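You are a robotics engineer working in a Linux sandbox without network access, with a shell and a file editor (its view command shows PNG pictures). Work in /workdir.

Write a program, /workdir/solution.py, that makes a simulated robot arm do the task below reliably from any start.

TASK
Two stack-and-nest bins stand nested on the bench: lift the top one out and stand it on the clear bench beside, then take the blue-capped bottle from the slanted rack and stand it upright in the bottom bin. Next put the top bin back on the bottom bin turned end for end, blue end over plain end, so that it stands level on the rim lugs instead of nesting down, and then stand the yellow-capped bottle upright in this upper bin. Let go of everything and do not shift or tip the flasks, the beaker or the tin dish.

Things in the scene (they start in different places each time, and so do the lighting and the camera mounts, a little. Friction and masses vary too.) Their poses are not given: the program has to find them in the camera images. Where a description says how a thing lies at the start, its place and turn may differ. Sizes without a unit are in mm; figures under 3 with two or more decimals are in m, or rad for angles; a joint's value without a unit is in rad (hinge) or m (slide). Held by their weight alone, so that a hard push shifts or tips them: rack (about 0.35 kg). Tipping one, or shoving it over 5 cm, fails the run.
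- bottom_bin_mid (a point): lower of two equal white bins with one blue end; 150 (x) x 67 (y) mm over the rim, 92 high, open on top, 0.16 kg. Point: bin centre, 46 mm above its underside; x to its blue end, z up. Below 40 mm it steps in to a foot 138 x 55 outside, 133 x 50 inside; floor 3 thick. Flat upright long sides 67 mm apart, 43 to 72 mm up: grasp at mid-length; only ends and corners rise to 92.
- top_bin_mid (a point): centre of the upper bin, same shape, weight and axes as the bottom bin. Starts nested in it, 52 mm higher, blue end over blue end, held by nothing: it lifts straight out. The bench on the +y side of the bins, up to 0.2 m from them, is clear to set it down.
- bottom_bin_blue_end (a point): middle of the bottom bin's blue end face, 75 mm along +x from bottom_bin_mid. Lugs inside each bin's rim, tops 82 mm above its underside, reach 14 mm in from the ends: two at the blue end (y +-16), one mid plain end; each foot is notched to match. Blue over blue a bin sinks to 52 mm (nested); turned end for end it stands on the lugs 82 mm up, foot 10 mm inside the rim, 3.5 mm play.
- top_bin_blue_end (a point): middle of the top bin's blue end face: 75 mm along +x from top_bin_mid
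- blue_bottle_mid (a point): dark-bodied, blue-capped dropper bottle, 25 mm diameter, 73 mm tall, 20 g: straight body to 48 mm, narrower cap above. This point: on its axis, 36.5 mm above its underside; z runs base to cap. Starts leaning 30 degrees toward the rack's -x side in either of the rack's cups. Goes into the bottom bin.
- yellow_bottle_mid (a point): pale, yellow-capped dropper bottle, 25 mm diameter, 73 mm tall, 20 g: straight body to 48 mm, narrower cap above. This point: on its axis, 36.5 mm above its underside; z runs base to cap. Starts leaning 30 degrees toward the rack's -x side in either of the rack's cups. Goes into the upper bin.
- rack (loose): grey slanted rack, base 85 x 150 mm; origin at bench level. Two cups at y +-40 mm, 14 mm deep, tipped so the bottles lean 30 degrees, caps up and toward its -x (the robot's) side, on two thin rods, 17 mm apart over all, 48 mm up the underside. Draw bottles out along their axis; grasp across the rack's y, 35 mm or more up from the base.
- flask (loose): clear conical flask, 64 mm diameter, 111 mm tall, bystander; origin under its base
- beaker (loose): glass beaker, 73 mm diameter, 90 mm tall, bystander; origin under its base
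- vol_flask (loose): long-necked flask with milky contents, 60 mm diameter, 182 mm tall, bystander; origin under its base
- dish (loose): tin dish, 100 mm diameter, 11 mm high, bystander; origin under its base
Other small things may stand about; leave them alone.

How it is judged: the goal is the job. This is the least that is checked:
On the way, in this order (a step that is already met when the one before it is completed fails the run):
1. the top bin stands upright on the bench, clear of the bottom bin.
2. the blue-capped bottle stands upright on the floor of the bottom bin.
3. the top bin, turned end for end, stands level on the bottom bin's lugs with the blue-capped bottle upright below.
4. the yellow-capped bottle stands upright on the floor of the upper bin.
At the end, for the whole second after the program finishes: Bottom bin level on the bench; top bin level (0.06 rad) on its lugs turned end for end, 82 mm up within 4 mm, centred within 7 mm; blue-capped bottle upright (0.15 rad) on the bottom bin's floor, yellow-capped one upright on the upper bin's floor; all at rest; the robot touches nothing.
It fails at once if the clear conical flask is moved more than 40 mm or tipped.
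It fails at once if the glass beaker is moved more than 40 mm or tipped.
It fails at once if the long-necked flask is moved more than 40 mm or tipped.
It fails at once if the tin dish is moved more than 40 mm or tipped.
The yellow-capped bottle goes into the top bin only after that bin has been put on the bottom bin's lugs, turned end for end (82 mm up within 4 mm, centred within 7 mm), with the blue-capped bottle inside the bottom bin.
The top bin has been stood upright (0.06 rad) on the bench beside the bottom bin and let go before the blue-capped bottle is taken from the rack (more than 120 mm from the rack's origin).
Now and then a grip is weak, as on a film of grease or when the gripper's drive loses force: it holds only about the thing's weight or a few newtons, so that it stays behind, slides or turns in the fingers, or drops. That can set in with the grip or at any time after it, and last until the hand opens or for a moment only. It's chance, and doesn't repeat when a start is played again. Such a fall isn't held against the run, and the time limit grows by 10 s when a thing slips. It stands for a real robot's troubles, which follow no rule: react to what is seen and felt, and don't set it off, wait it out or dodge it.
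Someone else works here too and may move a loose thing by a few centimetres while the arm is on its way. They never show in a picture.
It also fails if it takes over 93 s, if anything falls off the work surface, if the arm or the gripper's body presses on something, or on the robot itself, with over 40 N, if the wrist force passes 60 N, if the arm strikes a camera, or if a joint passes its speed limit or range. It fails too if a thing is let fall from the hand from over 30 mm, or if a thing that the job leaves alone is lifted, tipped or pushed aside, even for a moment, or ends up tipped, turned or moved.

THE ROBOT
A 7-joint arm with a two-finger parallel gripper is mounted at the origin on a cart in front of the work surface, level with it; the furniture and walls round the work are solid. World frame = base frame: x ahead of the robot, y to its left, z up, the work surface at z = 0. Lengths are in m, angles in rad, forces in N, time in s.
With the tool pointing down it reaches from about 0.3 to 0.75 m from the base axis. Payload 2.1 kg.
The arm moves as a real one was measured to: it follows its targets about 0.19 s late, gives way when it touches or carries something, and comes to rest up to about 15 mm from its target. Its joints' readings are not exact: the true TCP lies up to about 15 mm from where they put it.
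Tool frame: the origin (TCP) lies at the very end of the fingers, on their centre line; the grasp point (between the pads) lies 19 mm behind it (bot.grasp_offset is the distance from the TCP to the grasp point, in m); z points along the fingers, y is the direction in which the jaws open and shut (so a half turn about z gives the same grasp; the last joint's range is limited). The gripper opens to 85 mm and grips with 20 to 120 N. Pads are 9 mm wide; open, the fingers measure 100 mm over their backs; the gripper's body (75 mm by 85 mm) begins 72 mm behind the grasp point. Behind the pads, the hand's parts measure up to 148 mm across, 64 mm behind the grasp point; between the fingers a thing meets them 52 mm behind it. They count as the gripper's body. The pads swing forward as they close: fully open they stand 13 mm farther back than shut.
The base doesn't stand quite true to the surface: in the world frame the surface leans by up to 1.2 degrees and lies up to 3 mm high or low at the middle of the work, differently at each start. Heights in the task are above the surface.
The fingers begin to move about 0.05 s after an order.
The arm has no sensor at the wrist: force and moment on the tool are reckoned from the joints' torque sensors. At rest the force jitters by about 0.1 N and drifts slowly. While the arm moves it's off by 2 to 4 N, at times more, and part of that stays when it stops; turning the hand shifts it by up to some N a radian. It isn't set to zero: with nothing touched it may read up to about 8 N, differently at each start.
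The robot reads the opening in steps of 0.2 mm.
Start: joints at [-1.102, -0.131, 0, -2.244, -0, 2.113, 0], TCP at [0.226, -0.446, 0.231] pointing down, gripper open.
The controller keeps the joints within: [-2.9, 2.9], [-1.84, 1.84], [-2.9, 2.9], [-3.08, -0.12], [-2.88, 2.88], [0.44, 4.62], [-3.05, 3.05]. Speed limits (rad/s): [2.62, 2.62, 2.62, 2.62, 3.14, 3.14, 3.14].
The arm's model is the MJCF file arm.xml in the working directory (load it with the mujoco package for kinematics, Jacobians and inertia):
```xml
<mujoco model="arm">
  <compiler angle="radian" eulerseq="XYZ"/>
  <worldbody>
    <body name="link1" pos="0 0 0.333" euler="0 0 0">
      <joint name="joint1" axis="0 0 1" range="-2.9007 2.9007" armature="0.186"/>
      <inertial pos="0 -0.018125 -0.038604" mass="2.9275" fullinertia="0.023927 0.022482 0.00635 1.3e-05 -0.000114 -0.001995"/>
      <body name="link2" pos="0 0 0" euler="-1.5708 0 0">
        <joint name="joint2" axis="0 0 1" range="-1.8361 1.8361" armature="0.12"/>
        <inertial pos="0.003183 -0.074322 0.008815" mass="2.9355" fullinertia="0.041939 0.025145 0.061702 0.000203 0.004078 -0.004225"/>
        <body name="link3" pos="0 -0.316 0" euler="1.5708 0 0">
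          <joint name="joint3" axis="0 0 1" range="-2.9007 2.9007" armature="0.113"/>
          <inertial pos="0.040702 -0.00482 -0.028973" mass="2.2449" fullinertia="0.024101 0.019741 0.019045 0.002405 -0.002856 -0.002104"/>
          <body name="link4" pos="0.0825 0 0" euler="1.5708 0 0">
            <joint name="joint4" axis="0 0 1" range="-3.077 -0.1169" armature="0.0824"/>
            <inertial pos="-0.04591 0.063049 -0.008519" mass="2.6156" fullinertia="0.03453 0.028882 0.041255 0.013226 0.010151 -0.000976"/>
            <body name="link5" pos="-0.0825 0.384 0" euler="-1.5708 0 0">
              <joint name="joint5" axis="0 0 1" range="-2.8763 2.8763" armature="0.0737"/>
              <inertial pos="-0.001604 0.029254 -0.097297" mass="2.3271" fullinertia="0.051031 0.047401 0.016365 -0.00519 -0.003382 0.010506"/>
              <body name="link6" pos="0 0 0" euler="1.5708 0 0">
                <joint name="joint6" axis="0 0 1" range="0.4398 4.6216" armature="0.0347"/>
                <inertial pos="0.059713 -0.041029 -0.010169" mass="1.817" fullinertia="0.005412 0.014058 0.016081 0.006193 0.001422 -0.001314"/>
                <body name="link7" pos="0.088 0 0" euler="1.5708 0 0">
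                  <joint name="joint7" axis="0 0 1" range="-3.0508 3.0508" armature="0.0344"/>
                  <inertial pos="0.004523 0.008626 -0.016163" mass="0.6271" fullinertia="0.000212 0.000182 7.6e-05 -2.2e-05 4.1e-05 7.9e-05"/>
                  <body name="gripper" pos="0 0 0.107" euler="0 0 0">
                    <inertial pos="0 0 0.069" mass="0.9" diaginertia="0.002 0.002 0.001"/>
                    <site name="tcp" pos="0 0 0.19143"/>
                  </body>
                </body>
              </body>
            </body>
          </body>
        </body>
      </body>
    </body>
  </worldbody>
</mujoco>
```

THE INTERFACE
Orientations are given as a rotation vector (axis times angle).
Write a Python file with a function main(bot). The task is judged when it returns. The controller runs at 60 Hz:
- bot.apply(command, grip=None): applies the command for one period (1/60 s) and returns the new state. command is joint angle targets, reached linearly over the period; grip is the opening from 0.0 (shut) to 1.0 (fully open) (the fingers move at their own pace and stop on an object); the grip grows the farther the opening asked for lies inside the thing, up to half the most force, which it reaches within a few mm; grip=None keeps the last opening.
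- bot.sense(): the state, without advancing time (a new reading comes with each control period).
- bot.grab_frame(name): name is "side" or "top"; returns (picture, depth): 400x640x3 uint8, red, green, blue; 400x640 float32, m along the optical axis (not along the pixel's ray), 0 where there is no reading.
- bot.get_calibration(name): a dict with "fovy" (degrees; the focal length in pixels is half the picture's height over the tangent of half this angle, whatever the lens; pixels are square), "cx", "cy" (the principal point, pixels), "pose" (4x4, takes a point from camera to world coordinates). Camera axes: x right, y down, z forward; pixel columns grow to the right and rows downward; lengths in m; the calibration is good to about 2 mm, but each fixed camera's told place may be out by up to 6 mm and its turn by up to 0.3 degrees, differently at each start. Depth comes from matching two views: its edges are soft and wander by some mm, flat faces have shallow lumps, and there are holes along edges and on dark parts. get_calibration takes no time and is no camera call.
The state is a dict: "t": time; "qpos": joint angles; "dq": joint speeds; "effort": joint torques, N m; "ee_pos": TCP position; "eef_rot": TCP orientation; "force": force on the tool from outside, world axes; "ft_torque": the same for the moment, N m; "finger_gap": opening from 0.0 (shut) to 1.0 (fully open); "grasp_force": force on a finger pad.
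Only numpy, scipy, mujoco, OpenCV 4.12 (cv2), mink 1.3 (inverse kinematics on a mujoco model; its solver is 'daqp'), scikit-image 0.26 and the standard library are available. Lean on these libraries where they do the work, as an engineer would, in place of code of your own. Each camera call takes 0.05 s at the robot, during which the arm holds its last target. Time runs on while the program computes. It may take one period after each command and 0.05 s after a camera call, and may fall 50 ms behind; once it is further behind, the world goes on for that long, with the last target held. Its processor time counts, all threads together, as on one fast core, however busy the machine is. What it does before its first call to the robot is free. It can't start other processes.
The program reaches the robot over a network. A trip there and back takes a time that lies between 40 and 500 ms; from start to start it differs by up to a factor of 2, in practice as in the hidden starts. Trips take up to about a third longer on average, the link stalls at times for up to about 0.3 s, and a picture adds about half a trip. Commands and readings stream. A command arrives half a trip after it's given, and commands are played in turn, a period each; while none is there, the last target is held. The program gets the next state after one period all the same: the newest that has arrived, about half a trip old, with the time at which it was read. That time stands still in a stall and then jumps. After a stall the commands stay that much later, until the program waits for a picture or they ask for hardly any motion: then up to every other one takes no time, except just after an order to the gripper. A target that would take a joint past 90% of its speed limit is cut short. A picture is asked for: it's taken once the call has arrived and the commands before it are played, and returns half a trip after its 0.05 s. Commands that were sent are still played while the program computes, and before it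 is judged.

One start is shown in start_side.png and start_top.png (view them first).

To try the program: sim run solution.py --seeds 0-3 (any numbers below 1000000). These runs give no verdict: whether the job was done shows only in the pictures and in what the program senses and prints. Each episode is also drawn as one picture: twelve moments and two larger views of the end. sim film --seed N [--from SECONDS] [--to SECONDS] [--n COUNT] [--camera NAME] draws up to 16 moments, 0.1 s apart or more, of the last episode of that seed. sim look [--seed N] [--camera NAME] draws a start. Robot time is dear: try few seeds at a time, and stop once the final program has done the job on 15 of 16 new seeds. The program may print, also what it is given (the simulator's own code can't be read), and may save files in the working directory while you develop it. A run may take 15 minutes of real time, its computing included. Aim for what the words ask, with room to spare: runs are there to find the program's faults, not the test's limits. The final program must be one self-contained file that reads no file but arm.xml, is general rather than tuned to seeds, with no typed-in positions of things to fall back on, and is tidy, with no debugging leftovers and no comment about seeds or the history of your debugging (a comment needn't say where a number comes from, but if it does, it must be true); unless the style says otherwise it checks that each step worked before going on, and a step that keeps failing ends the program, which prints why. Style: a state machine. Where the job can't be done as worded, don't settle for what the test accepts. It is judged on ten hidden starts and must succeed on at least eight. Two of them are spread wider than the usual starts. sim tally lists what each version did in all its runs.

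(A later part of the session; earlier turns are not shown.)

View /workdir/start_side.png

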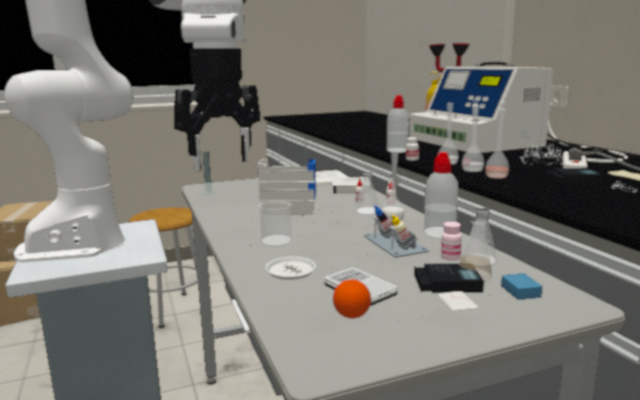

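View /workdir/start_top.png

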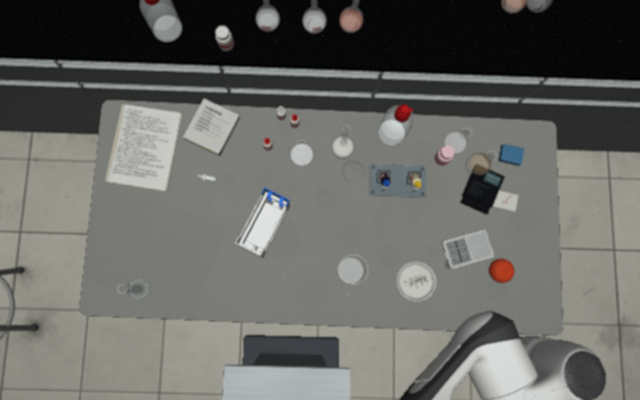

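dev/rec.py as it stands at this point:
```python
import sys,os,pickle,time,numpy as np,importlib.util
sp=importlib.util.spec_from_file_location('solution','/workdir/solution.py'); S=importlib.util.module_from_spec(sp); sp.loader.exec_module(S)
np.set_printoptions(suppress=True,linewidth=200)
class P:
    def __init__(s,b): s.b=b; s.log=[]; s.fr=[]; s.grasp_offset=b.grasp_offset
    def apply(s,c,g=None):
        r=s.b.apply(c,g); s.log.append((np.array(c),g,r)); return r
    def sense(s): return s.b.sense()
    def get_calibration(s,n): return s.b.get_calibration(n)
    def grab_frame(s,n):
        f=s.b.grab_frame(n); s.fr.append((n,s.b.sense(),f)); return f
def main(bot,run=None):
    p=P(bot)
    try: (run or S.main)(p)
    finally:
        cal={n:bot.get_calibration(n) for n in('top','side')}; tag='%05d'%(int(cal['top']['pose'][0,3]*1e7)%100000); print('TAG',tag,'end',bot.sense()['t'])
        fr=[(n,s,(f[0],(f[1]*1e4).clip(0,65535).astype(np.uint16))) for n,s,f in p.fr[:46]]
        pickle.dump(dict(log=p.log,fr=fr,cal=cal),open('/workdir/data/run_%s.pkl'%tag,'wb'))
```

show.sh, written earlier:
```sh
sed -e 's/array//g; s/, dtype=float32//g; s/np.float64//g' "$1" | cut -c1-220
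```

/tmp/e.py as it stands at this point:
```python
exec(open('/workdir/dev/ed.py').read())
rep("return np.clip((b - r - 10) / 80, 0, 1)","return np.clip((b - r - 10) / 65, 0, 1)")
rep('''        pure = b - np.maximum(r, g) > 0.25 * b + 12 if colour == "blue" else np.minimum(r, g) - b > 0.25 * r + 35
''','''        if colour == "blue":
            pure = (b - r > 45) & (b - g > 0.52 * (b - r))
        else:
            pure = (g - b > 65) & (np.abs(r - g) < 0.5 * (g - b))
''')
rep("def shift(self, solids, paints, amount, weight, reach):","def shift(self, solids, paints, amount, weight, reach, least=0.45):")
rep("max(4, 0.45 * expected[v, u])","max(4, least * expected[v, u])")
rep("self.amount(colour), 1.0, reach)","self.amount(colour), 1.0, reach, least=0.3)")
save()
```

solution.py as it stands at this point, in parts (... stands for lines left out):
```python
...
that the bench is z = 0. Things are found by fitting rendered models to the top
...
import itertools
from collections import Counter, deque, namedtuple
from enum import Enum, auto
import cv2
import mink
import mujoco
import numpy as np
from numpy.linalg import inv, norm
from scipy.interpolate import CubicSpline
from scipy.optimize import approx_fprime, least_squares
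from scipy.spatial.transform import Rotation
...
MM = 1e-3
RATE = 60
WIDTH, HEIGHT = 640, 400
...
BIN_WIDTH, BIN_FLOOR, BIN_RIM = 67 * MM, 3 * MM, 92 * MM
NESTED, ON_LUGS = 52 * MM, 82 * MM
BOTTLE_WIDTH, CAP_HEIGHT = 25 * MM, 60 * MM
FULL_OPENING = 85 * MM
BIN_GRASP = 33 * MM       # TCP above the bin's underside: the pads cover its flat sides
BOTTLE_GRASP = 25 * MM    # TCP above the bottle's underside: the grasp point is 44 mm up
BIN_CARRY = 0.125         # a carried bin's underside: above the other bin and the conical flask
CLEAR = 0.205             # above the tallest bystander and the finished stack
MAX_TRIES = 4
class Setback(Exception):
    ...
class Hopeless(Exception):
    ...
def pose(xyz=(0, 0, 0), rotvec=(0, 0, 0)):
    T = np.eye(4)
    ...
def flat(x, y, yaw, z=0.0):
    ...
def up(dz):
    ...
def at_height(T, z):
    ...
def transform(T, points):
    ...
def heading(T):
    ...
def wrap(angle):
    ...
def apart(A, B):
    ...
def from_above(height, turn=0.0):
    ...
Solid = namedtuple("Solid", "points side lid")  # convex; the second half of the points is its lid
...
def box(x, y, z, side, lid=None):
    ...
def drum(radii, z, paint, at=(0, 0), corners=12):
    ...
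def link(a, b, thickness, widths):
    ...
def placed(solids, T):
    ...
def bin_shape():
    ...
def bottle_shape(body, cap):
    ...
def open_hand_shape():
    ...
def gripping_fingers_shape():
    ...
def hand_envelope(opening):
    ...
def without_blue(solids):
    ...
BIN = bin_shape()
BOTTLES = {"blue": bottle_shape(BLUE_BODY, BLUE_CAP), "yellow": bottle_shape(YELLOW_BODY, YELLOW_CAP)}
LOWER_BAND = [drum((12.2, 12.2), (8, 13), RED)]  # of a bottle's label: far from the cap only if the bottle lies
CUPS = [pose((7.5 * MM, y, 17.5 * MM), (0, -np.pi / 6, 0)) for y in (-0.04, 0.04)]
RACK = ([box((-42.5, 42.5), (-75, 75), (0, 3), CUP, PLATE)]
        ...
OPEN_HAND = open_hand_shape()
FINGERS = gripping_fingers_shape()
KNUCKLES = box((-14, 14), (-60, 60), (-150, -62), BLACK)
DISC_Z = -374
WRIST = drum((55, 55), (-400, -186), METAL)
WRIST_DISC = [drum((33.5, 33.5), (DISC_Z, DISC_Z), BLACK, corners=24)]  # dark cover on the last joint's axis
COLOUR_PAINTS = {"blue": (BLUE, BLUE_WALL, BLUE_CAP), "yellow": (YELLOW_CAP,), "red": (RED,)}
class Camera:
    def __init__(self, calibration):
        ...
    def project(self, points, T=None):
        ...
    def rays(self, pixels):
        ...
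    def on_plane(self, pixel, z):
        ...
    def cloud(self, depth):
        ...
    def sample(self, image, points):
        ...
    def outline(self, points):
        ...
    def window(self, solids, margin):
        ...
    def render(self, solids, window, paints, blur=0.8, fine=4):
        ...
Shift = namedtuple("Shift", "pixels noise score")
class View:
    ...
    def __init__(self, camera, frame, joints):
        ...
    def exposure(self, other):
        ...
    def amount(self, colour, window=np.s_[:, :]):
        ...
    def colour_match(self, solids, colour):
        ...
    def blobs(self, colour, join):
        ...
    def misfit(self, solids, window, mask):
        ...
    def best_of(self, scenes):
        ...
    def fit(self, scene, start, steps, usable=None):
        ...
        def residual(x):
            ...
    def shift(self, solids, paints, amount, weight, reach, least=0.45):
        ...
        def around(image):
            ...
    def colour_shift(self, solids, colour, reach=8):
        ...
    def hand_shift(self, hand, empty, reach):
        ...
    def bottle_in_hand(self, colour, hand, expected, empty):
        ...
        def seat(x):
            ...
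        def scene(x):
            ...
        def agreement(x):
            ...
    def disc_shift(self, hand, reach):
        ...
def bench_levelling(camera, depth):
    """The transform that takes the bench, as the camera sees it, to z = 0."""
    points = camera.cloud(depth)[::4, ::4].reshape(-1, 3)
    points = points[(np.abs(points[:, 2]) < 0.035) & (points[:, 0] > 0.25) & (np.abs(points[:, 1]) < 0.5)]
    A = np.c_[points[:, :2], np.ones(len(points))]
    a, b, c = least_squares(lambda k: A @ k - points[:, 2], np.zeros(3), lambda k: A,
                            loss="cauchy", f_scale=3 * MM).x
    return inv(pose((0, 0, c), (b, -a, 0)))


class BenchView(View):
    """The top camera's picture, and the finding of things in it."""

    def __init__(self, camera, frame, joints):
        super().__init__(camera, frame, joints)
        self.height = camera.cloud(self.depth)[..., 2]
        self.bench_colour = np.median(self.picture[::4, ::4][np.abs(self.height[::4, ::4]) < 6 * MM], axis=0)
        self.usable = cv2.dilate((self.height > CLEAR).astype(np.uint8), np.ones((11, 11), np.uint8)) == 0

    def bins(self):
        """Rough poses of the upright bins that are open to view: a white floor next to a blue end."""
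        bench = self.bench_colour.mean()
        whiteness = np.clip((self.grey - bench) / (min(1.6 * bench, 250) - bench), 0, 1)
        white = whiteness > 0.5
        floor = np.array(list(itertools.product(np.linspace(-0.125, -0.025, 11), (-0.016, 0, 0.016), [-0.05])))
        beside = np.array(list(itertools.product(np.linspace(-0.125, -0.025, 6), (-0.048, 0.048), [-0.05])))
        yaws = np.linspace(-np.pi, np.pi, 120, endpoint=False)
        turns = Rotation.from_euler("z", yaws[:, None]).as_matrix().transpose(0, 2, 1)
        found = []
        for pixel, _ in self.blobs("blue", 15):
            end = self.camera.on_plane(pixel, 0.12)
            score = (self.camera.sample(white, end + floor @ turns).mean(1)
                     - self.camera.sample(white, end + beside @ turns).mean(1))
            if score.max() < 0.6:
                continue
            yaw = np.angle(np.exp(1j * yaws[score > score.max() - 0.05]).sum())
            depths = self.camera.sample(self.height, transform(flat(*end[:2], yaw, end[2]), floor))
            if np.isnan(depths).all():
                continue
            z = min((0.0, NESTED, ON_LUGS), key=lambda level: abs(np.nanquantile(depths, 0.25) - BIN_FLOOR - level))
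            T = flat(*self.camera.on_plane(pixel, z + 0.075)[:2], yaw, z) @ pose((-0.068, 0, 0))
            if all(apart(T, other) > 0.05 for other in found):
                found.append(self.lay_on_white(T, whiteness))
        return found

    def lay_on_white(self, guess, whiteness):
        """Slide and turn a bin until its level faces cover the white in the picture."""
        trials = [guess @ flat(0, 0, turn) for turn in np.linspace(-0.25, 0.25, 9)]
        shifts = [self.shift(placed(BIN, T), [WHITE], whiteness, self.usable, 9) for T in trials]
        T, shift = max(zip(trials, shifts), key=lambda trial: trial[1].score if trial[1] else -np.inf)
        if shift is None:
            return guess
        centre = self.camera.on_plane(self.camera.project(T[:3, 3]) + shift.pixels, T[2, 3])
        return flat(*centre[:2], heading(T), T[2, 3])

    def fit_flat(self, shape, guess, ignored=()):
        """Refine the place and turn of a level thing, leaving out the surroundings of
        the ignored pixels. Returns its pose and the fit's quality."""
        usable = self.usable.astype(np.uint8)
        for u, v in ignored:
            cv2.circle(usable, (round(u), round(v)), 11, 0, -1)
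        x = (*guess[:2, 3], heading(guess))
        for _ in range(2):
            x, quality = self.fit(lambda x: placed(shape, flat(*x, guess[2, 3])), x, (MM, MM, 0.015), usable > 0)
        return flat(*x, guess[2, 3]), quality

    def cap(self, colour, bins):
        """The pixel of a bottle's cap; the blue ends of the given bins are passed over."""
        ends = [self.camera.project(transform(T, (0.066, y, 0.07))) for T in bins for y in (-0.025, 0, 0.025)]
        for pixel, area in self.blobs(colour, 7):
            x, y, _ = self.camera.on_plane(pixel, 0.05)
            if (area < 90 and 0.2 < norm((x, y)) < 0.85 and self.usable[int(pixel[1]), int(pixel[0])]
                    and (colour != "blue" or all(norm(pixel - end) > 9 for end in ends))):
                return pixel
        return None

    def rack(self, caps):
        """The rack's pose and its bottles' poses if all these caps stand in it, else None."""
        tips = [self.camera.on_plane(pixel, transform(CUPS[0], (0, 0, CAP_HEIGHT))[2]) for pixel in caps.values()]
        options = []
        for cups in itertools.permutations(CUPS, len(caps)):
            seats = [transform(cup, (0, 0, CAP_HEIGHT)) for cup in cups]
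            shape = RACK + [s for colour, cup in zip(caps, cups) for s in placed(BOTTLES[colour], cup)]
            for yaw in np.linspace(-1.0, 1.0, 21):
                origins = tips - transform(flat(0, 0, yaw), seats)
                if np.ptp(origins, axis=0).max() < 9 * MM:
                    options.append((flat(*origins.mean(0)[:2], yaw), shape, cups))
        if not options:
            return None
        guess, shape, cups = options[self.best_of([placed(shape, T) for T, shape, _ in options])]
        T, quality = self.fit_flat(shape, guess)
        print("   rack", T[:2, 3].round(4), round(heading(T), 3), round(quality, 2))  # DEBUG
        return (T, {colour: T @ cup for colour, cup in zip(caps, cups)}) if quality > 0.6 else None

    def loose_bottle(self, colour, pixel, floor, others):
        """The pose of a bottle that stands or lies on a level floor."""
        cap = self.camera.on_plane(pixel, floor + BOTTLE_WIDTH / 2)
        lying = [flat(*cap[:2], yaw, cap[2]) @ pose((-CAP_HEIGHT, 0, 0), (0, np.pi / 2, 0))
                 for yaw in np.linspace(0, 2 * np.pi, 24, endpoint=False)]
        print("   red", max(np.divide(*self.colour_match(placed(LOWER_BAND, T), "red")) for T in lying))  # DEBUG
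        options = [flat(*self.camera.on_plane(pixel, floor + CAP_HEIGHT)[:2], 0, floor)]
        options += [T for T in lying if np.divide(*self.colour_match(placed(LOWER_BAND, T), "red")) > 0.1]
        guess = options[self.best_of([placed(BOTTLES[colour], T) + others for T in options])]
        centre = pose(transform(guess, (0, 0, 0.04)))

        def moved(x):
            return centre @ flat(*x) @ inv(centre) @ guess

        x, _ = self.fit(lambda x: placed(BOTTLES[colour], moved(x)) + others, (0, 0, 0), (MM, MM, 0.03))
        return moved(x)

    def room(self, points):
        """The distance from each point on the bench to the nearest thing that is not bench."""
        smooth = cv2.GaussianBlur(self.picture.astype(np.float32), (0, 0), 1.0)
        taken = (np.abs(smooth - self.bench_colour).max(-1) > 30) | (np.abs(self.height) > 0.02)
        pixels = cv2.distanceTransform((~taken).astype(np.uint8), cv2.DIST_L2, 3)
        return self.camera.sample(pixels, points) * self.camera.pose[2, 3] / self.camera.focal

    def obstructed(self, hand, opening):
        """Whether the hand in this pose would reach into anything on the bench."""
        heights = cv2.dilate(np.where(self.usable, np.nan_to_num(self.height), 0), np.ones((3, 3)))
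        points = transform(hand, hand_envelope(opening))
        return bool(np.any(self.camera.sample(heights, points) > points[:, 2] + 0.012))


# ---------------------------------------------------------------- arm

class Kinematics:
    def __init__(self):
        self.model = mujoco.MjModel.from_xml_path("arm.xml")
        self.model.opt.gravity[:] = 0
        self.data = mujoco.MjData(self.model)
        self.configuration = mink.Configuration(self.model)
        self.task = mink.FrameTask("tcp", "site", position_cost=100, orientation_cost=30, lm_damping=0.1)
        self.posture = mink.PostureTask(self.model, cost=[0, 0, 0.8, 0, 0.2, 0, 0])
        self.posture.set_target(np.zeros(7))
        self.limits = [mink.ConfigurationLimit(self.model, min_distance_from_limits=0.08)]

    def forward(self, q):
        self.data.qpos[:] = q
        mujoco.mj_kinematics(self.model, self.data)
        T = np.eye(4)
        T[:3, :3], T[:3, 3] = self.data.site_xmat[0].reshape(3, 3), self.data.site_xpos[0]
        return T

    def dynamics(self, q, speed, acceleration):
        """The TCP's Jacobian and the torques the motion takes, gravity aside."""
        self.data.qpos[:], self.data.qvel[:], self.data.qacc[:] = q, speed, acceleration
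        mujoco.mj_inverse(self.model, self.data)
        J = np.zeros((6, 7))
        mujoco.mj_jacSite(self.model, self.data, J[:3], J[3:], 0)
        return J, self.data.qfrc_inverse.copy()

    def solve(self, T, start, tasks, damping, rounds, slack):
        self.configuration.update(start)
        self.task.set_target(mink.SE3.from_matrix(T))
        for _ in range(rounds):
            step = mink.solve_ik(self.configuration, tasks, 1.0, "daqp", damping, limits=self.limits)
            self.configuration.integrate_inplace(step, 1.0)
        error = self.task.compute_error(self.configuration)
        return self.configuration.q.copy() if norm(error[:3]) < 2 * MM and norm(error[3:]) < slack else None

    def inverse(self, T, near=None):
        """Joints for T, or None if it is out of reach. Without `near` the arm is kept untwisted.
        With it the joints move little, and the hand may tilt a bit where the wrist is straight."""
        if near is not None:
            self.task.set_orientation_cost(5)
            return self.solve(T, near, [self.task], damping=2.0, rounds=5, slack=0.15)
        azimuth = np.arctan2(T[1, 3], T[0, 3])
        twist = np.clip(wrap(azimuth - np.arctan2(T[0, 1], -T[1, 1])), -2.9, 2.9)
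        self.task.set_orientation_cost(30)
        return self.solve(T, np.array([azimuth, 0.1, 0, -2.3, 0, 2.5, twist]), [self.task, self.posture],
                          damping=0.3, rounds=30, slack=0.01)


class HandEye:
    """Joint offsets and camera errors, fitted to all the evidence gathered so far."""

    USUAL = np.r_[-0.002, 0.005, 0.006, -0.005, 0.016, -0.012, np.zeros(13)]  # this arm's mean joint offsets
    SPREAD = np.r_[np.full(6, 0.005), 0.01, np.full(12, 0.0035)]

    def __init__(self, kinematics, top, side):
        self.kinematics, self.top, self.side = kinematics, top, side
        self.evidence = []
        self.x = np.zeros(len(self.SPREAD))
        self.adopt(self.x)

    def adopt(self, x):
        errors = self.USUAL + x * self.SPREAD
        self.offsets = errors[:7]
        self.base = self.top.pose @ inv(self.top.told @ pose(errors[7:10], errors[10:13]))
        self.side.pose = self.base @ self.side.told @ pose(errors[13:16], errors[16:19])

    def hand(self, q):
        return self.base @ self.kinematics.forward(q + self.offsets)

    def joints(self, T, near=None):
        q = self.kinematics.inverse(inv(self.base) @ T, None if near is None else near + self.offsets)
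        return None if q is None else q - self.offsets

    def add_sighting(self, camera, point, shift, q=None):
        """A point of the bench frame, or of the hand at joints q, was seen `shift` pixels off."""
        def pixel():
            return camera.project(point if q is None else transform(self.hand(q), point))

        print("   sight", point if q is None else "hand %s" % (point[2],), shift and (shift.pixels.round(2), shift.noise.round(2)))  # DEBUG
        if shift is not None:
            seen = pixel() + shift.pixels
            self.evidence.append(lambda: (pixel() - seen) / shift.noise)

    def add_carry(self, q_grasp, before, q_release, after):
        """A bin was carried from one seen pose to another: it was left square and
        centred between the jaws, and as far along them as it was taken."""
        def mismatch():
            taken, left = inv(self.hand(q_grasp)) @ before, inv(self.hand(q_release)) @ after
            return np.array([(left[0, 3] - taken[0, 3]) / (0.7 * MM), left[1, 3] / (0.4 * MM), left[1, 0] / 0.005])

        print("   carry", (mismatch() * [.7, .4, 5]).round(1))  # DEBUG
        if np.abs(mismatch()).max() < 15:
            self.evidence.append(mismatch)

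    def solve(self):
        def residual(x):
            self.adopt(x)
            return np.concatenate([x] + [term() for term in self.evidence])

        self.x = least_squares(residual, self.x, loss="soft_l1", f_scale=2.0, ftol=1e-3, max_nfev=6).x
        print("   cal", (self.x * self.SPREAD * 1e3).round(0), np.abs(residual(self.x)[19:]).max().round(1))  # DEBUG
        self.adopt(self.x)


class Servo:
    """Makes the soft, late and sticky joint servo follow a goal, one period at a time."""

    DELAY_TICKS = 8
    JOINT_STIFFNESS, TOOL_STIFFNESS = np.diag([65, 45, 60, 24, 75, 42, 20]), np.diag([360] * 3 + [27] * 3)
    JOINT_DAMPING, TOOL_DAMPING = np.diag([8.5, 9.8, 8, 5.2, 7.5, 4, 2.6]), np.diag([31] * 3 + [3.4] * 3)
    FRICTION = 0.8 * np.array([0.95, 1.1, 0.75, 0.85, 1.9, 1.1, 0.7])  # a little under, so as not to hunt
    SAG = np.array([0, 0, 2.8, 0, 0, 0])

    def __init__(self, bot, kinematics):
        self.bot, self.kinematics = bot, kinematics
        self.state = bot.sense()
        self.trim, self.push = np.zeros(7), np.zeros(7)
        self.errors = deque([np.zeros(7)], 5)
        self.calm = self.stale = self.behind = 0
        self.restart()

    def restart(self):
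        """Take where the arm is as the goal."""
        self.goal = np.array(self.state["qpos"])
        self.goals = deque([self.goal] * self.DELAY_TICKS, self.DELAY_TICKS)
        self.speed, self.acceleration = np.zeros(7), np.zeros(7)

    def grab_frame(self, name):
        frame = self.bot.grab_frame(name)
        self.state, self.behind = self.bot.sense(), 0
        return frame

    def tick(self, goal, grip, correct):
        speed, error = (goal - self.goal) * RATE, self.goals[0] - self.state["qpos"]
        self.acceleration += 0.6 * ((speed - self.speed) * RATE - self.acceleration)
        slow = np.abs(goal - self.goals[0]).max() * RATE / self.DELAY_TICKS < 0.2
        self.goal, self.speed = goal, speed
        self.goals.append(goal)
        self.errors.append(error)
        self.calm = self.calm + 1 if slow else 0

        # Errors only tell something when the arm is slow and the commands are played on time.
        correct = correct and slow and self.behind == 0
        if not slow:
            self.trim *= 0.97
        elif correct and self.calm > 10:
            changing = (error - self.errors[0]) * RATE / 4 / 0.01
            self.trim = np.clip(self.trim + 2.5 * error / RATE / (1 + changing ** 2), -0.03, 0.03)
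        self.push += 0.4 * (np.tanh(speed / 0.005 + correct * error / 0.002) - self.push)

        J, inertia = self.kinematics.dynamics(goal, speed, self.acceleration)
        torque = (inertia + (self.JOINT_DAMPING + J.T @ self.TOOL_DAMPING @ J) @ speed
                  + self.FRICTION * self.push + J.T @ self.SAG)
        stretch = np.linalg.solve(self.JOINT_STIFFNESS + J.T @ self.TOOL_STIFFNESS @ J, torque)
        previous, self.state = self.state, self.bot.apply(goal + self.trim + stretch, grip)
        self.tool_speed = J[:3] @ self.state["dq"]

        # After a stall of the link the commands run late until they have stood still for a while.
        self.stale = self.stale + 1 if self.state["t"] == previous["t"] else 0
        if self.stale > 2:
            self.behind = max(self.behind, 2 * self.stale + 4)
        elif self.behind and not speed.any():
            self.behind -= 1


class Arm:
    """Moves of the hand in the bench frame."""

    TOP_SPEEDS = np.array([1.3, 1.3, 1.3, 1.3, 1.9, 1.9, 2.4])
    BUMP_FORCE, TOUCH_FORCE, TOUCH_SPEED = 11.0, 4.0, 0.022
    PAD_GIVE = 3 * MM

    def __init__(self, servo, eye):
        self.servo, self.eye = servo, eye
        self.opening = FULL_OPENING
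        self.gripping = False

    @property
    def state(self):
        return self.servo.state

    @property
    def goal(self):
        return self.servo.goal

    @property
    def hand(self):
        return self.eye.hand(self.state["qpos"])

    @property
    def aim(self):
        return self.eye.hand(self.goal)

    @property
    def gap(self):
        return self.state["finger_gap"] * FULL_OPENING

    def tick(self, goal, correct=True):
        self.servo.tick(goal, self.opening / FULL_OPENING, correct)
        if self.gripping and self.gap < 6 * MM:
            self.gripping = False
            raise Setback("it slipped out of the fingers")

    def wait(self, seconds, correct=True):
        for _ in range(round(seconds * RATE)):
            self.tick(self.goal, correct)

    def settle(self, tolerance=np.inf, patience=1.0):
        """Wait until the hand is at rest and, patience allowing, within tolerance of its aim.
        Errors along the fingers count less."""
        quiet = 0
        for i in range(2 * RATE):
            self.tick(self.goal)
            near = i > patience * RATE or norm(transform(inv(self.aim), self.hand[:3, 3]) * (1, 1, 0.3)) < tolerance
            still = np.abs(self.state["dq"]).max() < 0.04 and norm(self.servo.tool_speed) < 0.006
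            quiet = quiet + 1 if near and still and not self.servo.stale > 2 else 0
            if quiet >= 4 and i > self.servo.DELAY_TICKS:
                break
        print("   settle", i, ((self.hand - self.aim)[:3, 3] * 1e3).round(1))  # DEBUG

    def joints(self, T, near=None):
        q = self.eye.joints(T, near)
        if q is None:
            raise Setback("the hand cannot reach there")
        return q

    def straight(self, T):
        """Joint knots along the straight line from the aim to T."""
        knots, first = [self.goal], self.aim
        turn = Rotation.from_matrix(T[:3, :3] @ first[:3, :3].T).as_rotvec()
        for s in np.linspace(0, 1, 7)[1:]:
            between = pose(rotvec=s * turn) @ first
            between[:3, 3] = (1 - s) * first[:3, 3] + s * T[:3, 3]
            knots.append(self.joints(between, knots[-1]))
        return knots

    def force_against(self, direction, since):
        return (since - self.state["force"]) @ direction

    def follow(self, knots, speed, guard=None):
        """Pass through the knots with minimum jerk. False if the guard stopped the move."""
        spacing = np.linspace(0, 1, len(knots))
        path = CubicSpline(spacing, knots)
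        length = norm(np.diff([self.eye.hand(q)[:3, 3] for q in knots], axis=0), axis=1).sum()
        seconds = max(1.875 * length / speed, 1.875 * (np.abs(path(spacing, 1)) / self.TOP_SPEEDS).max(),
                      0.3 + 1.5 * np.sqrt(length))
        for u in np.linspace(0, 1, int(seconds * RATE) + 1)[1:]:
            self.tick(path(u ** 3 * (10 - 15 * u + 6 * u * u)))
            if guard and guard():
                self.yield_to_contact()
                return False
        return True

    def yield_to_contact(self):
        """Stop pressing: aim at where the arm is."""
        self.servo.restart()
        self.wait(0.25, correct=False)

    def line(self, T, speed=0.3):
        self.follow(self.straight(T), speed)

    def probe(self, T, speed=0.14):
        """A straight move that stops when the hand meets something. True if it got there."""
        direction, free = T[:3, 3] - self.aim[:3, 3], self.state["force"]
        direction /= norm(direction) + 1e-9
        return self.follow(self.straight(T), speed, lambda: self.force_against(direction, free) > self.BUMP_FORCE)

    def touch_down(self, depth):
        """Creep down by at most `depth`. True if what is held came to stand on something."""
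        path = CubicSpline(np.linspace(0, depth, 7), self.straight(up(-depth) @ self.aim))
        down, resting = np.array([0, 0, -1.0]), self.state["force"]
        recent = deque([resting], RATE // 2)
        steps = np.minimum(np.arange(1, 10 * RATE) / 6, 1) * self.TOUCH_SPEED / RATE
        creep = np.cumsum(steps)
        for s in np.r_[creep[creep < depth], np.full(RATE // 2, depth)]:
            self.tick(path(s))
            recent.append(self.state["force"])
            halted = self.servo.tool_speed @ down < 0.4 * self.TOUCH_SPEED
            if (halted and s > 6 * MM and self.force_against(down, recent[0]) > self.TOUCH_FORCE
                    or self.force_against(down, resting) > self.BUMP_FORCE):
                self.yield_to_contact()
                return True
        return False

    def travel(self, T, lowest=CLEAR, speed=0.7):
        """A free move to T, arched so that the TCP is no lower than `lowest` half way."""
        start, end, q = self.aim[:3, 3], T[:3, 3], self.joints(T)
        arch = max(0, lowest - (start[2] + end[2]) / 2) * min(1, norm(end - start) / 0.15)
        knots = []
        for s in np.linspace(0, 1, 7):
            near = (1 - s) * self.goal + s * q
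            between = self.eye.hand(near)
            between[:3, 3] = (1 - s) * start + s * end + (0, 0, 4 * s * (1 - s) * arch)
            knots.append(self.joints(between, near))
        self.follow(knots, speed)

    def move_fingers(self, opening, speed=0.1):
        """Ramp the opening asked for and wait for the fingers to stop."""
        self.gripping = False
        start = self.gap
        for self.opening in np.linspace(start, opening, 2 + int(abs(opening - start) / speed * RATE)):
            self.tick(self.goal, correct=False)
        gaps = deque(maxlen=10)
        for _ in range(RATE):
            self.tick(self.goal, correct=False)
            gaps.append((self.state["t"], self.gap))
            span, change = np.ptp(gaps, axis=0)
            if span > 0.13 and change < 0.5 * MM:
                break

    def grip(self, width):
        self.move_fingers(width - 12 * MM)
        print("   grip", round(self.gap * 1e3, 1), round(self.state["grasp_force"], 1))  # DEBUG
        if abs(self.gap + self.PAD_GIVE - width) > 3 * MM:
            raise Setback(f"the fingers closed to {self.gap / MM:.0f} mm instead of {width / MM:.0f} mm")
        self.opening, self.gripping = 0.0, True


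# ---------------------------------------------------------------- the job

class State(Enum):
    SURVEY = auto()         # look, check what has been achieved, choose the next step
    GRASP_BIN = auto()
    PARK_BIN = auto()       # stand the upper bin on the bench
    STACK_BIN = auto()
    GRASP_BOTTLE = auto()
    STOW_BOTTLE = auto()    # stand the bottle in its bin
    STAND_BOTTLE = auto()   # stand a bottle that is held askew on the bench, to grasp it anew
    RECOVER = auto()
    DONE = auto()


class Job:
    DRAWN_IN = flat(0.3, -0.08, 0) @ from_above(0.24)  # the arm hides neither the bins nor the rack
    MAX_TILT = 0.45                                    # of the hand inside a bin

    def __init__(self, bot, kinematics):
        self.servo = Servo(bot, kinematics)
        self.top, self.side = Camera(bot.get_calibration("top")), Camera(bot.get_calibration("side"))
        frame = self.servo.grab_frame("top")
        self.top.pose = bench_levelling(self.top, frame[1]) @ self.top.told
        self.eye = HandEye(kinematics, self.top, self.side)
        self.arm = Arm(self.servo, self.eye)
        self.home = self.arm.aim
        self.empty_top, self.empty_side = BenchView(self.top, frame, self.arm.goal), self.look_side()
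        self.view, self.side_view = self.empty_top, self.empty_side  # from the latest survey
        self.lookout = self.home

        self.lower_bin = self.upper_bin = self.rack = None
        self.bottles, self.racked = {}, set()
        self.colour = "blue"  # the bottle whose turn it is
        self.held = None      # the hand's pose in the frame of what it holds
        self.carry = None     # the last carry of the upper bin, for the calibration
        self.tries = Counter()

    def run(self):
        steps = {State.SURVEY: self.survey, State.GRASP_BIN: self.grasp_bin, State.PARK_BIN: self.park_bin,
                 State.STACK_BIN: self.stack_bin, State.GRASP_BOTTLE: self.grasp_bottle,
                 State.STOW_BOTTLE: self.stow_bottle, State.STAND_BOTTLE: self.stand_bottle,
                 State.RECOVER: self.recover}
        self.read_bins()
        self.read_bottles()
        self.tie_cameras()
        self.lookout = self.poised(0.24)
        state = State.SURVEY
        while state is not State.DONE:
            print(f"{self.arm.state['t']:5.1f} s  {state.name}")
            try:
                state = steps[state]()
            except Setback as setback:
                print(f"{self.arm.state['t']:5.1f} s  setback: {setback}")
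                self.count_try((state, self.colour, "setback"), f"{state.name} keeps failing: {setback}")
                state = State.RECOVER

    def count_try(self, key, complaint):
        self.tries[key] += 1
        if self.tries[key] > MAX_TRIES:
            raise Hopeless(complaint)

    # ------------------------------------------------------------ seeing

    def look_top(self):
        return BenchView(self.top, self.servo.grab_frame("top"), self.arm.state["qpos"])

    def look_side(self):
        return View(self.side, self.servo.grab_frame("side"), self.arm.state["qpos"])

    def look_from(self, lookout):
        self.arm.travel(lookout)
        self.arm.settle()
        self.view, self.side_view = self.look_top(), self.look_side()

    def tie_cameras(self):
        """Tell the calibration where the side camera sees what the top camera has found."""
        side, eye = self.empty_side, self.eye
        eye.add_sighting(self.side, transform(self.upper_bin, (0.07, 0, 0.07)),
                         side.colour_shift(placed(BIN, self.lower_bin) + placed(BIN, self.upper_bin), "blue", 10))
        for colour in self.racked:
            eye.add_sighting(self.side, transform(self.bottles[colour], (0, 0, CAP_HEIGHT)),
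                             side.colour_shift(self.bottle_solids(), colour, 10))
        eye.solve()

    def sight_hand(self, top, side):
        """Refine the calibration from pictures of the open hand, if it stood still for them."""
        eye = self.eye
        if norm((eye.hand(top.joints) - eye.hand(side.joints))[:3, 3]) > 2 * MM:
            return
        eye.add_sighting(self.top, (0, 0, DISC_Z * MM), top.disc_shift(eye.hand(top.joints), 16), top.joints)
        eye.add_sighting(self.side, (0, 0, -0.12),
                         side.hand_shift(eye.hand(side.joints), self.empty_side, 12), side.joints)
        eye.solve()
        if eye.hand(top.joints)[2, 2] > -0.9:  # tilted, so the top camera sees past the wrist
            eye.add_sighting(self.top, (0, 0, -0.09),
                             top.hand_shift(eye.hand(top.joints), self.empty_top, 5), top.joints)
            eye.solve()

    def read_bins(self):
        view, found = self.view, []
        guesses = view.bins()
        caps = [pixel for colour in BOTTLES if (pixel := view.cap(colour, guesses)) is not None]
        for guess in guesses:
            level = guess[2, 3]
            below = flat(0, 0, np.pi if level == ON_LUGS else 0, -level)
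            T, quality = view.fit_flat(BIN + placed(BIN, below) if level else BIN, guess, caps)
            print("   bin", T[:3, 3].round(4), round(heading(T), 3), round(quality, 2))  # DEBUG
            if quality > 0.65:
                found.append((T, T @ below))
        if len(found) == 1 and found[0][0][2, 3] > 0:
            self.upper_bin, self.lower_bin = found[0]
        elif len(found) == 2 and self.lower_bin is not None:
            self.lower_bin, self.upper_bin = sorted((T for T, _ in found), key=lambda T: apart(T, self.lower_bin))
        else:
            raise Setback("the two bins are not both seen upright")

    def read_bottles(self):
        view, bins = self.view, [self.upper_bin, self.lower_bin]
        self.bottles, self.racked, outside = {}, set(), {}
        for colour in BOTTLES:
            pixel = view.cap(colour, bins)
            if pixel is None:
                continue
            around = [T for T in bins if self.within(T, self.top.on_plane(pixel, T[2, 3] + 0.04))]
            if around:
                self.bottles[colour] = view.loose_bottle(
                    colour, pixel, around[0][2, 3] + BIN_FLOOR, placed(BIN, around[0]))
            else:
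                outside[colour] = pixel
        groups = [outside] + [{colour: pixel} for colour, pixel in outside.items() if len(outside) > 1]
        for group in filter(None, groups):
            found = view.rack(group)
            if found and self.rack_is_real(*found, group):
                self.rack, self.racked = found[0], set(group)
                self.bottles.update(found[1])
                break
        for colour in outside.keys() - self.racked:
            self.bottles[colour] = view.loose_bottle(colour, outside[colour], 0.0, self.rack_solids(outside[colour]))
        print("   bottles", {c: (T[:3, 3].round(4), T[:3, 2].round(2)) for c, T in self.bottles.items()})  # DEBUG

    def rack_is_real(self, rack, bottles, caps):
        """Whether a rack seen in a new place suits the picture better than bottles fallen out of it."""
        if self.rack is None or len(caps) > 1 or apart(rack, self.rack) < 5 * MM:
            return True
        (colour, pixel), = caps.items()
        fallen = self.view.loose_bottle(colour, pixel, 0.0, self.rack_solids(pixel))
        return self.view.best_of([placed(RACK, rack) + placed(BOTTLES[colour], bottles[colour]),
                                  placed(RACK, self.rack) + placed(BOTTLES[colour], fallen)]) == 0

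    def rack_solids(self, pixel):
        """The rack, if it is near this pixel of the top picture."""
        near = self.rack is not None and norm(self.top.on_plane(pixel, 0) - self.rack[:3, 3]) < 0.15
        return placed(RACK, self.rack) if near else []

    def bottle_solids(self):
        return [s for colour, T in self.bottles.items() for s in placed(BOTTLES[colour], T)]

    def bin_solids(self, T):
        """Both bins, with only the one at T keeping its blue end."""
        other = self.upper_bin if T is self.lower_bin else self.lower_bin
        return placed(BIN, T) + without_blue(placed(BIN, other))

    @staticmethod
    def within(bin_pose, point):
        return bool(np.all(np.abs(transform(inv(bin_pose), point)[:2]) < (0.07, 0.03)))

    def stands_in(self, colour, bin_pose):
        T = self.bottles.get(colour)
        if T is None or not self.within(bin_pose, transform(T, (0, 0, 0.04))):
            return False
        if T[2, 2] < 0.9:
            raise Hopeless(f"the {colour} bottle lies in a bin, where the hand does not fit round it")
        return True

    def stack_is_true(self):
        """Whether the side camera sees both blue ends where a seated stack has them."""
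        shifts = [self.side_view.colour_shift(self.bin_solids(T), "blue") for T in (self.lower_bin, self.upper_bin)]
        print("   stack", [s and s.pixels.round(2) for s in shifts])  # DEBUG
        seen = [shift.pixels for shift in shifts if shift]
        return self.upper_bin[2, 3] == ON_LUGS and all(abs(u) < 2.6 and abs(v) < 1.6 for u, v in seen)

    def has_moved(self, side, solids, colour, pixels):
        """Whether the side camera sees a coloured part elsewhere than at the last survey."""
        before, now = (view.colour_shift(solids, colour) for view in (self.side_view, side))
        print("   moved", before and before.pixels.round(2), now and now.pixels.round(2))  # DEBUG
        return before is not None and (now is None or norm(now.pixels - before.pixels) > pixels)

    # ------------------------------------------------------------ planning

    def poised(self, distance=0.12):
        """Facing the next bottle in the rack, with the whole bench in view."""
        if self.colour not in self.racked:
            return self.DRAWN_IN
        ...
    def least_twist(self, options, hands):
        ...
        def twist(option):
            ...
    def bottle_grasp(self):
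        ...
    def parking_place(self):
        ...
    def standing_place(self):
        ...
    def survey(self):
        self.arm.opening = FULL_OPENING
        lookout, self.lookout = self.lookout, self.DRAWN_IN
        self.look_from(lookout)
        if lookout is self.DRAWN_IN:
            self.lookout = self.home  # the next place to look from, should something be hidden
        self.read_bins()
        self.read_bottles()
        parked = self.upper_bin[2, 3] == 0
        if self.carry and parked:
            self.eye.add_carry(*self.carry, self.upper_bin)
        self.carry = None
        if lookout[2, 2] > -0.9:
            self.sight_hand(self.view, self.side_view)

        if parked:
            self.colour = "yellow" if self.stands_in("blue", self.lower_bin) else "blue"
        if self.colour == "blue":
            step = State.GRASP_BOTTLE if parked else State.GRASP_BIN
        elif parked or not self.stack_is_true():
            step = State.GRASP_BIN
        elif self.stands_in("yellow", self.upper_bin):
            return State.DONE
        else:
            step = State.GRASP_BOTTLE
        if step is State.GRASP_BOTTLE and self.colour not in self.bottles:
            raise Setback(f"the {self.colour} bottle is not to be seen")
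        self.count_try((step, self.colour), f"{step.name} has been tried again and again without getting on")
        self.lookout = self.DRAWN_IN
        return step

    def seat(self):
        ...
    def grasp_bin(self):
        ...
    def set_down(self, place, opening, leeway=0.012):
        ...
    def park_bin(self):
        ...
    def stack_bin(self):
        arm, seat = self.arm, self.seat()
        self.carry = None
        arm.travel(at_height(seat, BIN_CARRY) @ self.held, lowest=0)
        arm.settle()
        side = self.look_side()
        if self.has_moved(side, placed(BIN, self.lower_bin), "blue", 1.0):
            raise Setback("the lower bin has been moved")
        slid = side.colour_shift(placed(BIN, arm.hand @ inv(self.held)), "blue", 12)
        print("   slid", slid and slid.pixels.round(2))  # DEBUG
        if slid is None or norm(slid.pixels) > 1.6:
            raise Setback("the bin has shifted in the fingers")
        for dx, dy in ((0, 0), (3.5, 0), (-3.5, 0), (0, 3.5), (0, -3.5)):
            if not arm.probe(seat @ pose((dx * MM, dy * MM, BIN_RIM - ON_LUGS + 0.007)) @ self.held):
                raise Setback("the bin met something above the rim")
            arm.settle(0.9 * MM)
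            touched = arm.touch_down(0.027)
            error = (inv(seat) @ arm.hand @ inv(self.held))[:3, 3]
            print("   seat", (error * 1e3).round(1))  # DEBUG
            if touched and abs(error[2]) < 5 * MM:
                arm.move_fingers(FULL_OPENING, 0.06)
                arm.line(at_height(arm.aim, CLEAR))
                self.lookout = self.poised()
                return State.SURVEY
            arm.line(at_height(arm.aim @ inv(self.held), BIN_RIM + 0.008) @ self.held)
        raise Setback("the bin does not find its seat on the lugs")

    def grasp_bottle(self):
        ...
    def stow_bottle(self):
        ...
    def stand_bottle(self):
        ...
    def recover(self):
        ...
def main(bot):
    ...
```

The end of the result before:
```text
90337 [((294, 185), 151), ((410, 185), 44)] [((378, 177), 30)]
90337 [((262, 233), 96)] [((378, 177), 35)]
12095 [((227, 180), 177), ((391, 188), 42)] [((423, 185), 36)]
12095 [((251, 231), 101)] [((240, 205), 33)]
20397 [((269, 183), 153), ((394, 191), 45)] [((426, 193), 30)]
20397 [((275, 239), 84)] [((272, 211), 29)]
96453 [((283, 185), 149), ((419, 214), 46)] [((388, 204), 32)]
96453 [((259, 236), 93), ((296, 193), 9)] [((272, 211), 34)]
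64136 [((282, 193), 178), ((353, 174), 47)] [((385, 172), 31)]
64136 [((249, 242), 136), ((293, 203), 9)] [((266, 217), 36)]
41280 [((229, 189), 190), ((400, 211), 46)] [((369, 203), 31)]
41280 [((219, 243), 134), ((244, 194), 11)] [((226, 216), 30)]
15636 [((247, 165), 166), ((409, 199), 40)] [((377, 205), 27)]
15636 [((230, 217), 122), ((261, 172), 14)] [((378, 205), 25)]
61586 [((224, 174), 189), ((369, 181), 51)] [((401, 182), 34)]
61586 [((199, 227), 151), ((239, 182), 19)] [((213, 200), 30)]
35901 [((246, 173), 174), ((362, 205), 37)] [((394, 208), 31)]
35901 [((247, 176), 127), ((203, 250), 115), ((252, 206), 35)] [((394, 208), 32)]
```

```bash
cd /workdir && cat > /tmp/e.py <<'EOF'
exec(open('/workdir/dev/ed.py').read())
rep('''        for pixel, _ in self.blobs("blue", 15):
''','''        for pixel in (pixel for pixel, area in self.blobs("blue", 15) if area >= 30):
''')
between('    def cap(self, colour, bins)','    def rack(self','''    def caps(self, colour, bins, clutter=()):
        """The pixels that may be a bottle's cap; the bins' blue ends and known clutter are passed over."""
        ends = [self.camera.project(transform(T, (0.066, y, 0.07)))
                for T in bins for y in (-0.025, 0, 0.025) if colour == "blue"]
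        return [pixel for pixel, area in self.blobs(colour, 7)
                if 12 < area < 110 and 0.2 < norm(self.camera.on_plane(pixel, 0.05)[:2]) < 0.9
                and self.usable[int(pixel[1]), int(pixel[0])]
                and all(norm(pixel - end) > 9 for end in ends) and all(norm(pixel - other) > 3 for other in clutter)]

    def clutter(self, bins):
        """The pixels that look like caps but are not the pair in the rack."""
        def spacing_error(pair):
            blue, yellow = (self.camera.on_plane(pixel, 0.07) for pixel in pair)
            return abs(norm(blue - yellow) - apart(*CUPS))

        blues, yellows = self.caps("blue", bins), self.caps("yellow", bins)
        pair = min(itertools.product(blues, yellows), key=spacing_error, default=blues + yellows)
        return [pixel for pixel in blues + yellows if not any(pixel is cap for cap in pair)]

''')
rep('''        caps = [pixel for colour in BOTTLES if (pixel := view.cap(colour, guesses)) is not None]
''','''        caps = [pixel for colour in BOTTLES for pixel in view.caps(colour, guesses)]
''')
rep('''            if quality > 0.65:
''','''            if quality > 0.65 and all(apart(T, other) > 0.05 for other, _ in found):
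''')
rep('''            pixel = view.cap(colour, bins)
            if pixel is None:
                continue
''','''            pixel = next(iter(view.caps(colour, bins, self.clutter)), None)
            if pixel is None:
                continue
''')
rep('''        self.read_bins()
        self.read_bottles()
        self.tie_cameras()
''','''        self.read_bins()
        self.clutter = self.view.clutter([self.upper_bin, self.lower_bin])
        self.read_bottles()
        self.tie_cameras()
''')
rep("self.bottles, self.racked = {}, set()\n        self.colour","self.bottles, self.racked, self.clutter = {}, set(), []\n        self.colour")
rep("all(abs(u) < 2.6 and abs(v) < 1.6 for u, v in seen)","all(abs(u) < 2.6 and -1.7 < v < 2.7 for u, v in seen)")
between('    def has_moved','    # ------------------------------------------------------------ planning','''    def has_moved(self, side, solids, colour, pixels, carried=None):
        """Whether the side camera sees a coloured part elsewhere than at the last survey,
        or, if it has been carried since, elsewhere than the hand should have brought it."""
        before, now = self.side_view.colour_shift(solids, colour), side.colour_shift(carried or solids, colour)
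        print("   moved", before and before.pixels.round(2), now and now.pixels.round(2))  # DEBUG
        return before is not None and (now is None or norm(now.pixels - before.pixels) > pixels)

''')
between('        slid = side.colour_shift','        for dx, dy in ((0, 0)','''        # If it looks shifted after a fresh grip as well, the camera is at fault and touch has to decide.
        carried = placed(BIN, arm.hand @ inv(self.held))
        if not self.regripped and self.has_moved(side, self.bin_solids(self.upper_bin), "blue", 1.6, carried):
            self.regripped = True
            raise Setback("the bin has shifted in the fingers")
''')
rep('''        self.tries = Counter()
''','''        self.regripped = False
        self.tries = Counter()
''')
save()
EOF
python /tmp/e.py; sim run dev/rec.py --seeds 8,9,10,11 > out.txt 2>&1; sh dev/show.sh out.txt | grep -v -e sight -e "cal " -e settle -e "bin \[" -e "rack \[" -e "bottles {" -e "red 0.0"
```

```text
seed 8: ran (59.73 s, 1.57 s of it while the program computed)
  peaks (forces smoothed over 0.04 s; joint_speed as a share of its limit): {'wrist_N': 7.14, 'joint_speed': 0.63}
  printed:
      0.3 s  SURVEY
      2.6 s  GRASP_BIN
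       moved [0.18 0.39] [0.19 0.38]
       grip 64.5 67.1
      7.8 s  PARK_BIN
       park [-0.04   0.125 -0.   ] 0.037 0.061
       down [-0.3  0.1  1.3]
     14.3 s  SURVEY
       carry [ 4.5 -2.5 -3.2]
     16.7 s  GRASP_BOTTLE
       moved [0.1 0.1] [0.09 0.09]
       grip 21.1 58.8
     21.2 s  STOW_BOTTLE
       moved [0.81 0.68] [0.27 0.59]
       inhand [-1.48  0.   -2.13] 0.74
       down [-0.5 -0.1 -2.2]
     28.9 s  SURVEY
     30.9 s  GRASP_BIN
       moved [0.4  0.55] [0.4  0.54]
       grip 64.5 68.4
     37.0 s  STACK_BIN
       moved [0.28 0.66] [0.31 0.65]
       moved [0.4  0.55] [0.3  0.94]
       seat [0.  0.2 0.6]
     42.7 s  SURVEY
       stack [None, ([0.49, 0.34])]
     44.8 s  GRASP_BOTTLE
       moved [0.64 0.18] [0.63 0.18]
       grip 21.1 58.9
     49.5 s  STOW_BOTTLE
       moved [0.49 0.34] [0.5  0.44]
       inhand [ 1.92 -0.03 -1.8 ] 0.81
       down [-0.5 -0.4 -2. ]
     56.0 s  SURVEY
       stack [None, ([0.49, 0.33])]
    Done: both bottles stand in the restacked bins.
    TAG 35901 end 58.275
seed 9: ran (59.88 s, 1.78 s of it while the program computed)
  peaks (forces smoothed over 0.04 s; joint_speed as a share of its limit): {'wrist_N': 6.9, 'joint_speed': 0.66}
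  printed:
      0.2 s  SURVEY
      1.9 s  GRASP_BIN
       moved [ 0.37 -0.13] [ 0.39 -0.15]
       grip 64.7 67.5
      7.0 s  PARK_BIN
       park [ 0.    0.17 -0.15] 0.042 0.073
       down [0.3 0.2 1.5]
     13.3 s  SURVEY
       carry [ 0.4 -0.5 -1.9]
     16.2 s  GRASP_BOTTLE
       moved [-0.14  0.14] [-0.14  0.15]
       grip 21.2 58.8
     20.9 s  STOW_BOTTLE
       moved [-0.02  0.02] [-0.16  0.07]
       inhand [ 0.87 -0.08 -2.16] 0.9
       down [0.7 1.1 1. ]
     28.2 s  SURVEY
     30.6 s  GRASP_BIN
       moved [0.07 0.05] [0.06 0.05]
       grip 64.9 66.8
     36.6 s  STACK_BIN
       moved [-0.15  0.1 ] [-0.24  0.09]
       moved [0.07 0.05] [ 0.03 -0.01]
       seat [-0.1 -0.2  0.4]
     42.0 s  SURVEY
       stack [([-0.73,  0.21]), ([-0.01, -0.05])]
     44.2 s  GRASP_BOTTLE
       moved [ 0.15 -0.91] [ 0.14 -0.91]
       grip 21.2 59.1
     48.8 s  STOW_BOTTLE
       moved [-0.01 -0.05] [-0.02 -0.05]
       inhand [-0.03  0.05 -1.09] 0.74
       down [0.6 0.5 0.8]
     55.8 s  SURVEY
       stack [([-0.72,  0.22]), ([-0.05, -0.06])]
    Done: both bottles stand in the restacked bins.
    TAG 93548 end 58.4333
seed 10: ran (60.29 s, 1.64 s of it while the program computed)
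  peaks (forces smoothed over 0.04 s; joint_speed as a share of its limit): {'wrist_N': 7.84, 'joint_speed': 0.63}
  printed:
      0.3 s  SURVEY
      2.4 s  GRASP_BIN
       moved [-0.03  1.15] [-0.02  1.16]
       grip 64.5 66.7
      8.3 s  PARK_BIN
       park [ 0.    0.14 -0.  ] 0.036 0.064
       down [0.2 1.2 1.1]
     15.0 s  SURVEY
       carry [ 0.6 -0.6 -1.2]
     17.4 s  GRASP_BOTTLE
       moved [0.15 0.29] [0.14 0.31]
       grip 21.1 59.1
     22.4 s  STOW_BOTTLE
       moved [-0.03  1.3 ] [-0.03  1.31]
       inhand [ 0.17  0.01 -0.59] 0.4
       down [ 0.8 -1.5 -4. ]
     29.7 s  SURVEY
     31.8 s  GRASP_BIN
       moved [0.26 2.  ] [0.25 2.01]
       grip 64.4 69.3
     38.0 s  STACK_BIN
       moved [-0.11  1.51] [-0.11  1.51]
       moved [0.26 2.  ] [0.35 2.61]
       seat [-0.6  0.   1.1]
     43.2 s  SURVEY
       stack [([-0.36,  1.27]), ([0.54, 1.9 ])]
     45.2 s  GRASP_BOTTLE
       moved [0.21 0.28] [0.2  0.29]
       grip 21.1 58.9
     49.9 s  STOW_BOTTLE
       moved [0.54 1.9 ] [0.54 1.91]
       inhand [-0.52 -0.02 -0.2 ] 0.77
       down [ 0.4 -0.3 -5. ]
     56.9 s  SURVEY
       red 2.465282e-07
       stack [([-0.35,  1.26]), ([0.55, 1.91])]
    Done: both bottles stand in the restacked bins.
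    TAG 67586 end 58.85
seed 11: ran (59.89 s, 1.68 s of it while the program computed)
  peaks (forces smoothed over 0.04 s; joint_speed as a share of its limit): {'wrist_N': 7.37, 'joint_speed': 0.65}
  printed:
      0.3 s  SURVEY
      2.1 s  GRASP_BIN
       moved [0.07 0.17] [0.06 0.17]
       grip 64.9 67.5
      7.3 s  PARK_BIN
       park [ 0.     0.155 -0.   ] 0.045 0.083
       down [ 0.1 -0.1  1.7]
     13.6 s  SURVEY
       carry [-2.  -0.3  0.4]
     16.2 s  GRASP_BOTTLE
       moved [0.24 0.12] [0.23 0.11]
       grip 21.4 58.9
     21.0 s  STOW_BOTTLE
       moved [-0.23  0.34] [-0.23  0.33]
       inhand [ 0.55  0.01 -2.46] 0.73
       down [-0.1 -1.  -0.6]
     28.1 s  SURVEY
     30.1 s  GRASP_BIN
       moved [-0.14  0.54] [-0.15  0.54]
       grip 64.9 66.6
     36.2 s  STACK_BIN
       moved [-0.3  0.5] [-0.3  0.5]
       moved [-0.14  0.54] [-0.17  0.58]
       seat [-0.2 -0.3 -0.3]
     41.5 s  SURVEY
       stack [([-0.22,  0.42]), ([-0.16,  0.37])]
     43.9 s  GRASP_BOTTLE
       moved [0.58 0.13] [0.58 0.12]
       grip 21.2 58.8
     49.2 s  STOW_BOTTLE
       moved [-0.16  0.37] [-0.15  0.38]
       inhand [ 4.52  0.01 -1.68] -0.01
       down [ 0.5 -0.2 -1.4]
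     56.5 s  SURVEY
       stack [([-0.2 ,  0.43]), ([-0.07,  0.39])]
    Done: both bottles stand in the restacked bins.
    TAG 51499 end 58.4583
seed 8 drawn, picture: /workdir/pics/film_21_8.png
seed 9 drawn, picture: /workdir/pics/film_21_9.png
seed 10 drawn, picture: /workdir/pics/film_21_10.png
seed 11 drawn, picture: /workdir/pics/film_21_11.png
4 run
```

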